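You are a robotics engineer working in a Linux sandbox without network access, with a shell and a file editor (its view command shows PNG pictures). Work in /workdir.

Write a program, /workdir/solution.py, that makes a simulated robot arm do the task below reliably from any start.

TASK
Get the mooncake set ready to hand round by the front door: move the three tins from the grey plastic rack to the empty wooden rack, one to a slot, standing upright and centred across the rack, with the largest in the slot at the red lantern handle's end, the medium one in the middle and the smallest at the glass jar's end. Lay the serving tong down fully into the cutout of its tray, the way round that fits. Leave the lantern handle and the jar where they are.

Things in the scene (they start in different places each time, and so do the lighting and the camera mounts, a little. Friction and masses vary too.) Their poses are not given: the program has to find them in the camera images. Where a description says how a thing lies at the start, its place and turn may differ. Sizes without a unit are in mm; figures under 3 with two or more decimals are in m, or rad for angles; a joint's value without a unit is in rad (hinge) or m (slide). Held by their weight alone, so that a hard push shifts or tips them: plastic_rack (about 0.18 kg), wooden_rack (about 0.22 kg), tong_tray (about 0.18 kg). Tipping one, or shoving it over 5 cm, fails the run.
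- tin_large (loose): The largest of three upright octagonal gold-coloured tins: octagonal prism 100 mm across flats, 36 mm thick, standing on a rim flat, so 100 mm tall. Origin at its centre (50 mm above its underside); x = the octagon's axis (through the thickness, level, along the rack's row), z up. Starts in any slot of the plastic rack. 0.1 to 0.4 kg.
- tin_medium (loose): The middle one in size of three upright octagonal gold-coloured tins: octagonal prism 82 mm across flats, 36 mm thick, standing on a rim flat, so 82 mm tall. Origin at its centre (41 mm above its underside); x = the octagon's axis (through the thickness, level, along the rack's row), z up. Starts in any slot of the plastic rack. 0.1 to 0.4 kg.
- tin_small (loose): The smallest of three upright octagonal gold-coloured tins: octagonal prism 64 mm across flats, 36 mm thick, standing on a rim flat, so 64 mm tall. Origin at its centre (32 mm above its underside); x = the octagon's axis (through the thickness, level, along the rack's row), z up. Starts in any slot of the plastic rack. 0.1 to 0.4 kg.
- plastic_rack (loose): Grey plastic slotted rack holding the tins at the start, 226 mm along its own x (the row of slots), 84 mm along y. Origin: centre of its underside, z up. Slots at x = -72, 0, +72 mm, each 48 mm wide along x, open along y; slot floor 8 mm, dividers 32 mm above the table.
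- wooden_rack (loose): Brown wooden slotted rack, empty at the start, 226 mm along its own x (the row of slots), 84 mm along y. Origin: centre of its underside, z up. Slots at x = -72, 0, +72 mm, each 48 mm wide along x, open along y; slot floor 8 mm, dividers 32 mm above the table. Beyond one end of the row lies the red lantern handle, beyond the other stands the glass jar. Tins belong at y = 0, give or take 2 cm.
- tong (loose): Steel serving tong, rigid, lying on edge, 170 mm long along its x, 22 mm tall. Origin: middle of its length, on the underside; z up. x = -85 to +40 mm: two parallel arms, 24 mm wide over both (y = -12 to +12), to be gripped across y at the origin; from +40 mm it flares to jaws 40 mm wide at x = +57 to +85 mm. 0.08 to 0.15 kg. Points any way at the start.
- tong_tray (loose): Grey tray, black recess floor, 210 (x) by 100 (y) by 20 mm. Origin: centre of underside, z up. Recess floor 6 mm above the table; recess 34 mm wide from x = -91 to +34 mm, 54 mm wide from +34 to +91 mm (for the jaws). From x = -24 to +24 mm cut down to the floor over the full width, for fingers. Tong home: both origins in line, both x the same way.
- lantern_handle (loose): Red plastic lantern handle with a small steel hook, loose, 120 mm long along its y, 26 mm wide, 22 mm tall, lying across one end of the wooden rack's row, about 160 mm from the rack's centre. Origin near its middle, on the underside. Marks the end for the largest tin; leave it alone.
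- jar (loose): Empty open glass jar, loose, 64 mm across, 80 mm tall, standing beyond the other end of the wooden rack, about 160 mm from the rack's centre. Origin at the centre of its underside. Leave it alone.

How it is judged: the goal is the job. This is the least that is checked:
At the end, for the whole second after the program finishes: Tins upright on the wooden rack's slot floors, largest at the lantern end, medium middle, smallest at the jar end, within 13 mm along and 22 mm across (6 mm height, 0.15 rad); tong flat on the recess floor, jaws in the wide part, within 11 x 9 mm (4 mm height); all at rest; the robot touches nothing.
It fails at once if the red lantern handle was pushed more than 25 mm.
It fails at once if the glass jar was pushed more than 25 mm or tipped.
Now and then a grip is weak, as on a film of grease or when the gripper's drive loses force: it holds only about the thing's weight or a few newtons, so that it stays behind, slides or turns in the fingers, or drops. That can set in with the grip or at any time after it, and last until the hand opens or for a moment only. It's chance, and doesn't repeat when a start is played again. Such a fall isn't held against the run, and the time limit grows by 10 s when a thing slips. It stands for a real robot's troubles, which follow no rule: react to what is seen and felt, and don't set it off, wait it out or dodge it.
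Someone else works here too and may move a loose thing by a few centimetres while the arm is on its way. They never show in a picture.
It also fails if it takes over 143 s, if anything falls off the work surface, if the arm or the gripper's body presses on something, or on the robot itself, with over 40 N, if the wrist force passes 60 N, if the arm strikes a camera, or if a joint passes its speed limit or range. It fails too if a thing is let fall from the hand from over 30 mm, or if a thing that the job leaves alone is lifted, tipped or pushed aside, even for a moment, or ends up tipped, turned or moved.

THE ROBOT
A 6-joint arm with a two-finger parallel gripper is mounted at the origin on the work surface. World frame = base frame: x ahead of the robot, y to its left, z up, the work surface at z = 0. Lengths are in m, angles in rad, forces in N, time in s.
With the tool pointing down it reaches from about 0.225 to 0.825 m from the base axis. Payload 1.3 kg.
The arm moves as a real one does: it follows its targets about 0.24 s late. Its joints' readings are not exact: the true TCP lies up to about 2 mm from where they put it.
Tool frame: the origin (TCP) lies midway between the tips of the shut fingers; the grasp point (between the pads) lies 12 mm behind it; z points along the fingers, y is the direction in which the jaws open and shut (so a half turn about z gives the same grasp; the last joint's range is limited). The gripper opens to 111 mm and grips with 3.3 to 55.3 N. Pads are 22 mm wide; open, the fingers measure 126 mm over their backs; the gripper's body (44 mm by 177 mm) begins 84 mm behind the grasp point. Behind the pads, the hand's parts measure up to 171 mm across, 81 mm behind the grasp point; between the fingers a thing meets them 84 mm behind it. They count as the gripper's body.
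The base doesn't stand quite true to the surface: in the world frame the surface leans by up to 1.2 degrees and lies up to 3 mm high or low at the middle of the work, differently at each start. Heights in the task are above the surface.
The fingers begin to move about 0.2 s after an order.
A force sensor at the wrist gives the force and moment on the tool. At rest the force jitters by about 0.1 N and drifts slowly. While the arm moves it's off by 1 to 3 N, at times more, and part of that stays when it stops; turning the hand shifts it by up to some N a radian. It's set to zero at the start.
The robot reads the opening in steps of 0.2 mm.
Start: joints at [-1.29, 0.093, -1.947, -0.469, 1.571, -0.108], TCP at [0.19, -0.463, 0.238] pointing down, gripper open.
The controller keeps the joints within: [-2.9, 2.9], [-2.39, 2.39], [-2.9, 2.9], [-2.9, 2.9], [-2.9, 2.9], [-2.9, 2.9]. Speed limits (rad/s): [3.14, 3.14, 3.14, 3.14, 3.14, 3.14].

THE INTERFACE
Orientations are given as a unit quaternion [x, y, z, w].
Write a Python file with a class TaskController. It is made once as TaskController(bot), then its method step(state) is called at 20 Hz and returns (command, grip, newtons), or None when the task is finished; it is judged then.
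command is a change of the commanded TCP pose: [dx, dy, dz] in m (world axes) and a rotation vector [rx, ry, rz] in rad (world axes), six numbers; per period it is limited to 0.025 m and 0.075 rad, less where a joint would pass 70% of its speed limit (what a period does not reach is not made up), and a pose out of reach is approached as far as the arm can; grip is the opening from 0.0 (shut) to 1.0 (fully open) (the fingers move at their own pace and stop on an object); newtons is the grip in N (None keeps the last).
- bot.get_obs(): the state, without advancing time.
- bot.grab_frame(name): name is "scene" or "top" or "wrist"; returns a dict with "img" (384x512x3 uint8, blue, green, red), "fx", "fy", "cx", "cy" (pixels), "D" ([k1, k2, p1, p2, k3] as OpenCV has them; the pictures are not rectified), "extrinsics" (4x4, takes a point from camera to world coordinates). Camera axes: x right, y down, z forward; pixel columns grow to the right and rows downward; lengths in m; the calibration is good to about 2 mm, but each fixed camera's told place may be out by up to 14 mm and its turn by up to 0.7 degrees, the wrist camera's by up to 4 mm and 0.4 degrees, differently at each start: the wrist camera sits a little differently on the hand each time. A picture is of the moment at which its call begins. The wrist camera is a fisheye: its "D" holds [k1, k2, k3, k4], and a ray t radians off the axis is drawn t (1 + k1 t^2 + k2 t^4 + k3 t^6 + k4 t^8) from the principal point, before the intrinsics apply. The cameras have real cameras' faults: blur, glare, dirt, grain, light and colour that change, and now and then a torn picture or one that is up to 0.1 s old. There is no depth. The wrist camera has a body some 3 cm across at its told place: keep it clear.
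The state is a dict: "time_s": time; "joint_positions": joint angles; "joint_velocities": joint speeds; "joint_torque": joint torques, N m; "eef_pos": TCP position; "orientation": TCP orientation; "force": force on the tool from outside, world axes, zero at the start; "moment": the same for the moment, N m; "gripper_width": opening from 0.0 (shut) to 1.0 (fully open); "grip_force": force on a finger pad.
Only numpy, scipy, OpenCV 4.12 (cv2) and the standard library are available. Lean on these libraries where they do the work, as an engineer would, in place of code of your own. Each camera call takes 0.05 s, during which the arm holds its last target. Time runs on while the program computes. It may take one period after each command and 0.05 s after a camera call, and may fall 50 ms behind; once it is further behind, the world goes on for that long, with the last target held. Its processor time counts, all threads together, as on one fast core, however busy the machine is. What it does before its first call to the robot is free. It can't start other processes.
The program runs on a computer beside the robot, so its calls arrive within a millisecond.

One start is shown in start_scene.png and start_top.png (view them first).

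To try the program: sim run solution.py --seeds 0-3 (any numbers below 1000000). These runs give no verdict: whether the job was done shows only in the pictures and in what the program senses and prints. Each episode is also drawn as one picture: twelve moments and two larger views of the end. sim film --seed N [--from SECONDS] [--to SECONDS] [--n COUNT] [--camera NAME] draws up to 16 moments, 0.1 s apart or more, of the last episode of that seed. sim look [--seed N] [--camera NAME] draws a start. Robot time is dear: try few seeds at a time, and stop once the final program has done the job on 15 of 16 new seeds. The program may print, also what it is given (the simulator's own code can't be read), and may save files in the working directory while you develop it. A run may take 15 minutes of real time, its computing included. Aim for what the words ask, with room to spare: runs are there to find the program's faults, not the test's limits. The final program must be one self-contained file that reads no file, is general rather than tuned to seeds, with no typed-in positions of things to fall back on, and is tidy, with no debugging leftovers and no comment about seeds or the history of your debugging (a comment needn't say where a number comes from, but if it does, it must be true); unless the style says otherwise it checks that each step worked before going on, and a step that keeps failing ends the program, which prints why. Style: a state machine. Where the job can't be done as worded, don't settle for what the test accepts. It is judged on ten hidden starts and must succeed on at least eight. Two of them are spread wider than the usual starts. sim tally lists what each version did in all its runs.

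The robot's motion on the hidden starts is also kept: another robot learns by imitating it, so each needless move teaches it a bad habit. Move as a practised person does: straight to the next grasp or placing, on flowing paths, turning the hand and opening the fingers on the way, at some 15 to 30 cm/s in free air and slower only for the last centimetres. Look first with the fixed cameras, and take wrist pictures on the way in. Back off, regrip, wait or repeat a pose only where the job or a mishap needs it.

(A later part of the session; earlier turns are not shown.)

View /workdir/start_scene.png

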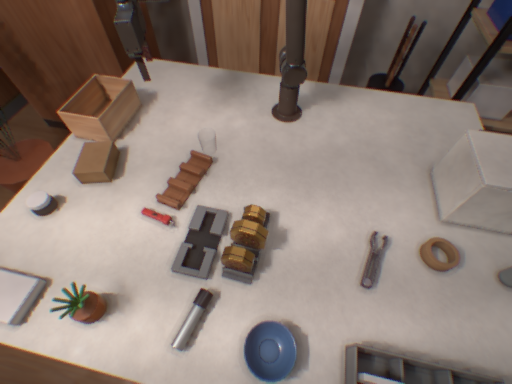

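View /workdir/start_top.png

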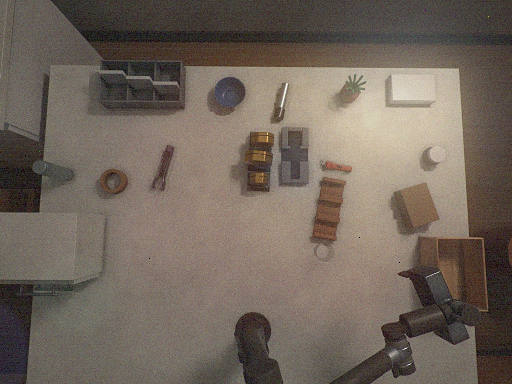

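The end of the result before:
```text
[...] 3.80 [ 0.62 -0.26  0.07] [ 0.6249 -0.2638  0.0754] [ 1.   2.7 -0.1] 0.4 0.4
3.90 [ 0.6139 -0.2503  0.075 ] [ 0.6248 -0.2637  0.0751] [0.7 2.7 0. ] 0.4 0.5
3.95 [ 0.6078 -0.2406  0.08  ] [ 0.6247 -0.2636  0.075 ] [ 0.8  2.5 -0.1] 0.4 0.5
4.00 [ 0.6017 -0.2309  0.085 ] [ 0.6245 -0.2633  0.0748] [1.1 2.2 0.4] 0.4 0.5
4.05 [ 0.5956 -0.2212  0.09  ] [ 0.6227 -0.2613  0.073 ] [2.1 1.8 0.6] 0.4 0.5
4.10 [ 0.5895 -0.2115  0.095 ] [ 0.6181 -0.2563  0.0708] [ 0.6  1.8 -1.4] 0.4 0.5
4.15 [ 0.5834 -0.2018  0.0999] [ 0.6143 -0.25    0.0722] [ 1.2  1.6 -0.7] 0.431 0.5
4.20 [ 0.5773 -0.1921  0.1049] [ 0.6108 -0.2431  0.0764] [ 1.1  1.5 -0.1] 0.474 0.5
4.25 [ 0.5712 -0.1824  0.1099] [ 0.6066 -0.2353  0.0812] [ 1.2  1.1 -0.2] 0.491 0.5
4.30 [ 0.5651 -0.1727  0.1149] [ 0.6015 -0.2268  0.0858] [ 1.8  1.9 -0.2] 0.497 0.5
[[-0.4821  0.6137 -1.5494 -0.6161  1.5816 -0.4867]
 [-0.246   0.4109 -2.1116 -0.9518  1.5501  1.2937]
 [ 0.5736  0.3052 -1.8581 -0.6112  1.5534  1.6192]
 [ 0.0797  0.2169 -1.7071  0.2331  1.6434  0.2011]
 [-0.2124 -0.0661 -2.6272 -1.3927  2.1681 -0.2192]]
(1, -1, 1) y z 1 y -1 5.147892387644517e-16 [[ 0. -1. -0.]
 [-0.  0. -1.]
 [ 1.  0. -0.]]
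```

```bash
cd /workdir; python3 - <<'E'
import pickle,numpy as np
from scipy.spatial.transform import Rotation as Ro
np.set_printoptions(precision=4,suppress=True,linewidth=160)
log,fr=pickle.load(open('data/survey_1.pkl','rb'))
Q=np.array([l[0]['joint_positions'] for l in log]);P=np.array([l[0]['eef_pos'] for l in log]);O=Ro.from_quat([l[0]['orientation'] for l in log])
R1=Ro.from_euler('z',Q[:,0]);R2=R1*Ro.from_euler('y',Q[:,1]);R3=R2*Ro.from_euler('y',-Q[:,2]);R4=R3*Ro.from_euler('y',Q[:,3]);R5=R4*Ro.from_euler('z',Q[:,4])
cols=[np.tile([0,0,1.],(len(Q),1)),R1.apply([1,0,0]),R1.apply([0,1,0]),R2.apply([1,0,0]),R2.apply([0,0,1]),R3.apply([1,0,0]),R3.apply([0,0,1]),R4.apply([1,0,0]),R4.apply([0,0,1]),R5.apply([1,0,0]),R5.apply([0,1,0])]
A=np.stack([c.ravel() for c in cols],1); x,*_=np.linalg.lstsq(A,P.ravel(),rcond=None); print(x,np.abs(A@x-P.ravel()).max())
C=np.array([l[1] for l in log]); T=np.array([l[0]['time_s'] for l in log]); CO=Ro.from_quat([l[2] for l in log])
for i in range(len(T)-1):
    if T[i+1]-T[i]>0.07: print(T[i],(P[i]-C[i])*1000,(O[i]*CO[i].inv()).as_rotvec())
import matplotlib; matplotlib.use('Agg'); import matplotlib.pyplot as plt
f,a=plt.subplots(3,1,figsize=(16,10))
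for k in range(3):
    a[0].plot(T,1000*(P[:,k]-np.interp(T-0.28,T,C[:,k]))); a[1].plot(T,np.gradient(C[:,k],T)); a[2].plot(T,[l[0]['force'][k] for l in log])
for b in a:b.grid()
plt.savefig('pics/a.png')
E
```

View /workdir/pics/a.png

```text
[ 0.2061  0.      0.0537  0.      0.4106 -0.      0.3373 -0.      0.1582  0.     -0.2239] 1.2212453270876722e-15
2.7 [ 3.4237 -5.1743  4.7126] [ 0.0036 -0.0167  0.0019]
3.8 [ 4.8925 -3.7831  5.4439] [ 0.0036 -0.0182  0.0042]
6.2 [ 3.7454 -0.3697  2.7639] [-0.014  -0.0005  0.0086]
7.35 [ 5.1229 -3.6606  5.6895] [-0.0178 -0.0051  0.0039]
9.45 [ 4.2505 -3.7602  4.2772] [-0.0144 -0.0092  0.0045]
10.65 [ 5.0359 -3.1159  5.5196] [-0.0144 -0.0111  0.0048]
12.4 [ 4.6301 -3.9349  3.8495] [-0.0137 -0.011   0.004 ]
13.5 [ 5.0268 -3.2424  5.8085] [-0.0121 -0.0135  0.0044]
15.55 [ 4.5379 -4.5152  4.3037] [ 0.0051 -0.0179  0.0017]
Traceback (most recent call last):
  File "<stdin>", line 12, in <module>
ModuleNotFoundError: No module named 'matplotlib'
```

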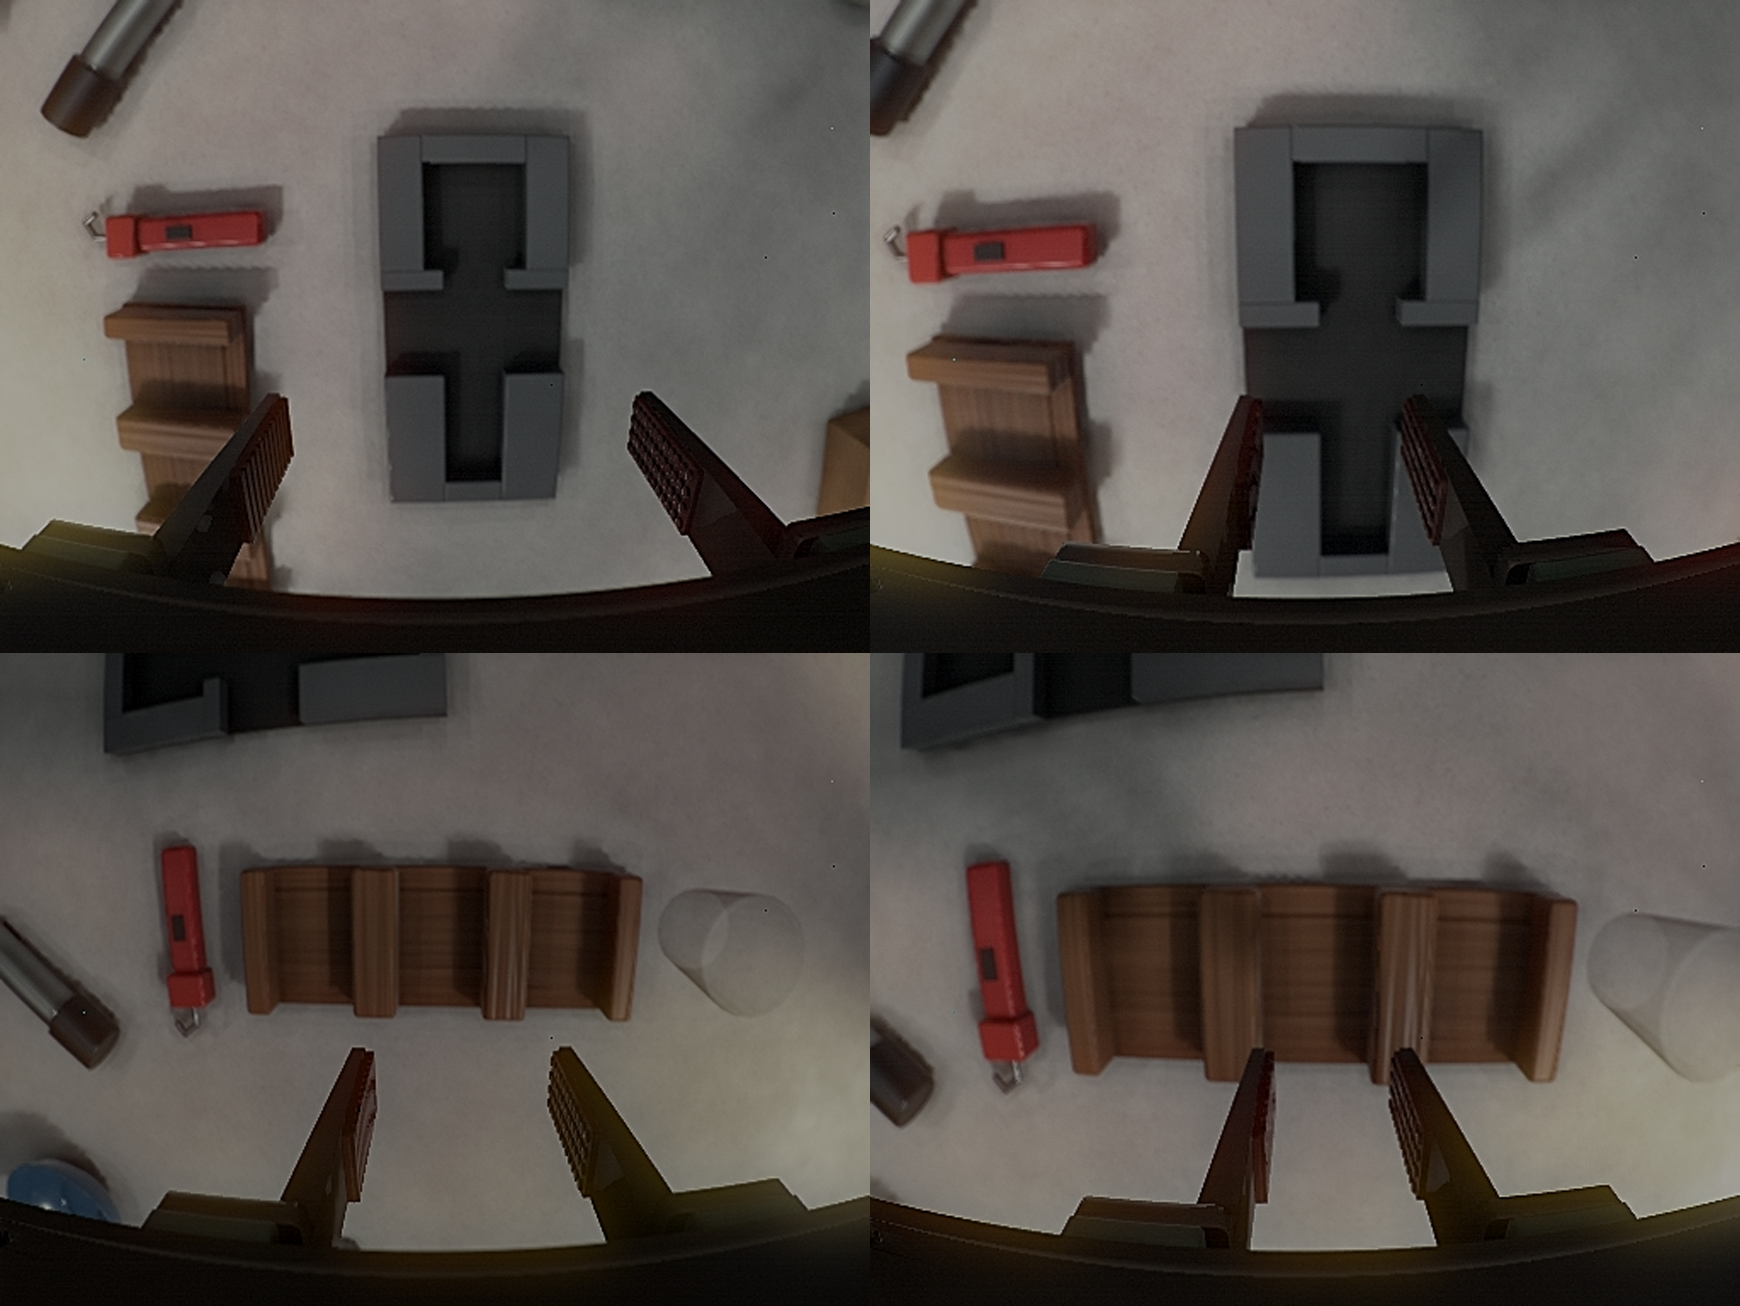

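```bash
cd /workdir; mkdir -p parts; cat > parts/a_geom.py <<'E'
"""Moves three tins to the wooden rack in order of size and lays the tong in its tray.

The fixed cameras find the things, the wrist camera refines each pose on the way in by fitting the
edges of a solid model, and a state machine picks, carries, sets down and checks one thing at a time.
Lengths are in m, angles in rad, forces in N. A pose is a 4x4 matrix.
"""
import itertools
from collections import deque

import cv2
import numpy as np
from scipy.spatial.transform import Rotation

cv2.setNumThreads(1)

MM = 1e-3
UP = np.array([0.0, 0.0, 1.0])
TIN_SIZE = {"large tin": 100 * MM, "medium tin": 82 * MM, "small tin": 64 * MM}
TIN_THICKNESS = 36 * MM
SLOT_PITCH, SLOT_FLOOR, TRAY_FLOOR = 72 * MM, 8 * MM, 6 * MM
GRIPPER_SPAN = 111 * MM
PLASTIC, WOOD, TRAY, TONG, HANDLE, JAR = "plastic rack", "wooden rack", "tray", "tong", "lantern handle", "jar"


# ---------------------------------------------------------------- geometry

def wrap(angle):
    return (angle + np.pi) % (2 * np.pi) - np.pi


def pose(position=(0, 0, 0), rotvec=(0, 0, 0)):
    T = np.eye(4)
    T[:3, :3] = cv2.Rodrigues(np.array(rotvec, float))[0]
    T[:3, 3] = position
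    return T


def level(x, y, z, yaw=0.0):
    return pose((x, y, z), (0, 0, yaw))


def yaw_of(T):
    return np.arctan2(T[1, 0], T[0, 0])


def apply(T, points):
    return points @ T[:3, :3].T + T[:3, 3]


def nudged(T, shift=(0, 0, 0), turn=(0, 0, 0)):
    """T shifted, and turned about its own origin, in world axes."""
    out = pose(T[:3, 3] + shift, turn)
    out[:3, :3] = out[:3, :3] @ T[:3, :3]
    return out


def rotvec_between(A, B):
    return Rotation.from_matrix(B[:3, :3] @ A[:3, :3].T).as_rotvec()


def unit(v):
    return v / np.maximum(np.linalg.norm(v, axis=-1, keepdims=True), 1e-12)


def prism(outline, z0, z1):
    """Corners (2, n, 3) of a convex, anticlockwise outline extruded along z; given in mm."""
    return np.array([[(x, y, z) for x, y in outline] for z in (z0, z1)], float) * MM


def box(x0, x1, y0, y1, z0, z1):
    (x0, x1), (y0, y1) = sorted((x0, x1)), sorted((y0, y1))
    return prism([(x0, y0), (x1, y0), (x1, y1), (x0, y1)], z0, z1)


def polygon(across, sides, x=0.0):
    angles = (np.arange(sides) + 0.5) * 2 * np.pi / sides
    return np.c_[np.cos(angles), np.sin(angles)] * across / 2 / np.cos(np.pi / sides) + (x, 0)


class Model:
    """A union of convex prisms, with points sampled along the edges that show on its surface."""
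    FACES = 14

    def __init__(self, prisms, spacing=5 * MM, chroma=1.0):
        self.chroma = chroma
        self.corners = np.vstack([p.reshape(-1, 3) for p in prisms])
        self.radius = np.linalg.norm(self.corners, axis=1).max()
        planes, samples = [], []
        for low, high in prisms:
            axis = unit(high[0] - low[0])
            side = unit(np.cross(np.roll(low, -1, 0) - low, axis))
            faces = np.c_[np.vstack([side, axis, -axis]),
                          np.r_[(side * low).sum(1), axis @ high[0], -axis @ low[0]]]
            planes.append(faces)
            for i in range(len(low)):
                j = (i + 1) % len(low)
                for a, b, n1, n2 in ((low[i], low[j], side[i], -axis), (high[i], high[j], side[i], axis),
                                     (low[j], high[j], side[i], side[j])):
                    count = max(1, round(np.linalg.norm(b - a) / spacing))
                    for k in range(count):
                        samples.append(np.r_[a + (b - a) * (k + 0.5) / count, unit(b - a), n1, n2])
        self.planes = np.vstack(planes)
        self.starts = np.cumsum([0] + [len(p) for p in planes[:-1]])
        p, t, n1, n2 = np.array(samples).reshape(-1, 4, 3).transpose(1, 0, 2)
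        beside = [self.contains(p + 0.3 * MM * (a * n1 + b * n2)) for a, b in ((1, -1), (-1, 1), (1, 1))]
        convex = ~beside[0] & ~beside[1]
        keep = convex | (beside[0] ^ beside[1]) & beside[2]
        self.points, self.tangents, self.convex = p[keep], t[keep], convex[keep]

    def contains(self, points):
        outside = points @ self.planes[:, :3].T - self.planes[:, 3]
        return (np.maximum.reduceat(outside, self.starts, axis=1) < 0).any(1)

    def blocks(self, eye, points, grow=-0.1 * MM):
        """Whether the solid, grown by a margin, lies on the line of sight from the eye to each point."""
        gap = self.planes[:, 3] + grow - self.planes[:, :3] @ eye
        rate = (points - eye) @ self.planes[:, :3].T
        rate[np.abs(rate) < 1e-12] = 1e-12
        t = gap / rate
        enter = np.maximum.reduceat(np.where(rate < 0, t, 0.0), self.starts, axis=1)
        leave = np.minimum.reduceat(np.where(rate > 0, t, 1.0), self.starts, axis=1)
        return (enter < leave).any(1)


def tin_model(size):
    return Model([prism(polygon(size / MM, 8), -18, 18)[..., [2, 0, 1]]], spacing=4 * MM, chroma=2.0)


def rack_model(walls, chroma):
    return Model([box(-113, 113, -42, 42, 0, 8)]
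                 + [box(s * a, s * b, -42, 42, 8, 32) for a, b in walls for s in (1, -1)], 6 * MM, chroma)


def tray_model():
    walls = [(-105, -24, 17), (24, 34, 17), (34, 105, 27)]
    return Model([box(-105, 105, -50, 50, 0, 6), box(-105, -91, -17, 17, 6, 20), box(91, 105, -27, 27, 6, 20)]
                 + [box(a, b, s * y, s * 50, 6, 20) for a, b, y in walls for s in (1, -1)], 6 * MM)


def tong_model():
    parts = [prism(polygon(20, 12, x=-75), 0, 22), box(24, 28, -9, 9, 4, 18)]
    for s in (1, -1):
        flare = [(40, s * 9), (57, s * 17), (57, s * 20), (40, s * 12)][::s]
        parts += [box(-85, 40, s * 9, s * 12, 0, 22), prism(flare, 0, 22), box(57, 85, s * 17, s * 20, 0, 22)]
    return Model(parts, 4 * MM)


MODELS = {name: tin_model(size) for name, size in TIN_SIZE.items()}
MODELS.update({
    PLASTIC: rack_model([(24, 28), (44, 48), (96, 100)], 1.0),
    WOOD: rack_model([(24, 48), (96, 113)], 2.0),
    TRAY: tray_model(),
    TONG: tong_model(),
    HANDLE: Model([box(-13, 13, -60, 60, 0, 22)]),
    JAR: Model([prism(polygon(64, 12), 0, 80)]),
})

E
cat > dev/feat.py <<'E'
import sys; sys.path.insert(0,'dev')
from mont import *
def feats(img):
    L=np.log(cv2.GaussianBlur(img.astype('f4'),(0,0),0.6)+10)
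    lum=L.mean(2)
    bg=cv2.blur(cv2.morphologyEx(cv2.blur(lum,(5,5)),cv2.MORPH_CLOSE,np.ones((35,35))),(15,15))
    w=(lum>bg-0.15).astype('f4')+1e-3
    d=L-cv2.blur(L*w[...,None],(51,51))/cv2.blur(w,(51,51))[...,None]
    red=d[...,2]-d[...,1]; yel=d[...,1]-d[...,0]; dark=-d.mean(2)
    fine=cv2.blur(np.abs(lum-cv2.GaussianBlur(lum,(0,0),1.5)),(3,3))
    return red,yel,dark,fine
rows=[]
for s,k in [(0,'top'),(3,'top'),(9,'top'),(11,'top'),(20,'top'),(5,'scene'),(2,'scene'),(10,'scene')]:
    o=ortho(pickle.load(open(f'data/start_{s}.pkl','rb'))[k][0],0.2,0.9,-0.65,0.65,0.004,0.02)
    r,y,d,f=feats(o)
    rows.append(np.hstack([o]+[cv2.cvtColor(np.clip(a*255,0,255).astype('u1'),cv2.COLOR_GRAY2BGR) for a in (r,y,d,f*10)]))
cv2.imwrite('pics/a.png',np.vstack(rows))
E
python3 dev/feat.py
python3 - <<'E'
import pickle,numpy as np,cv2
log,fr=pickle.load(open('data/survey_1.pkl','rb'))
def c(i,x0,x1,y0,y1): return cv2.resize(np.clip(fr[i][1]['img'][y0:y1,x0:x1]*2.,0,255).astype('u1'),None,fx=5,fy=5,interpolation=cv2.INTER_CUBIC)
cv2.imwrite('pics/b.png',np.hstack([c(4,220,320,50,320),c(5,220,330,50,320),c(7,230,340,50,320)]))
E
```

View /workdir/pics/a.png

View /workdir/pics/b.png

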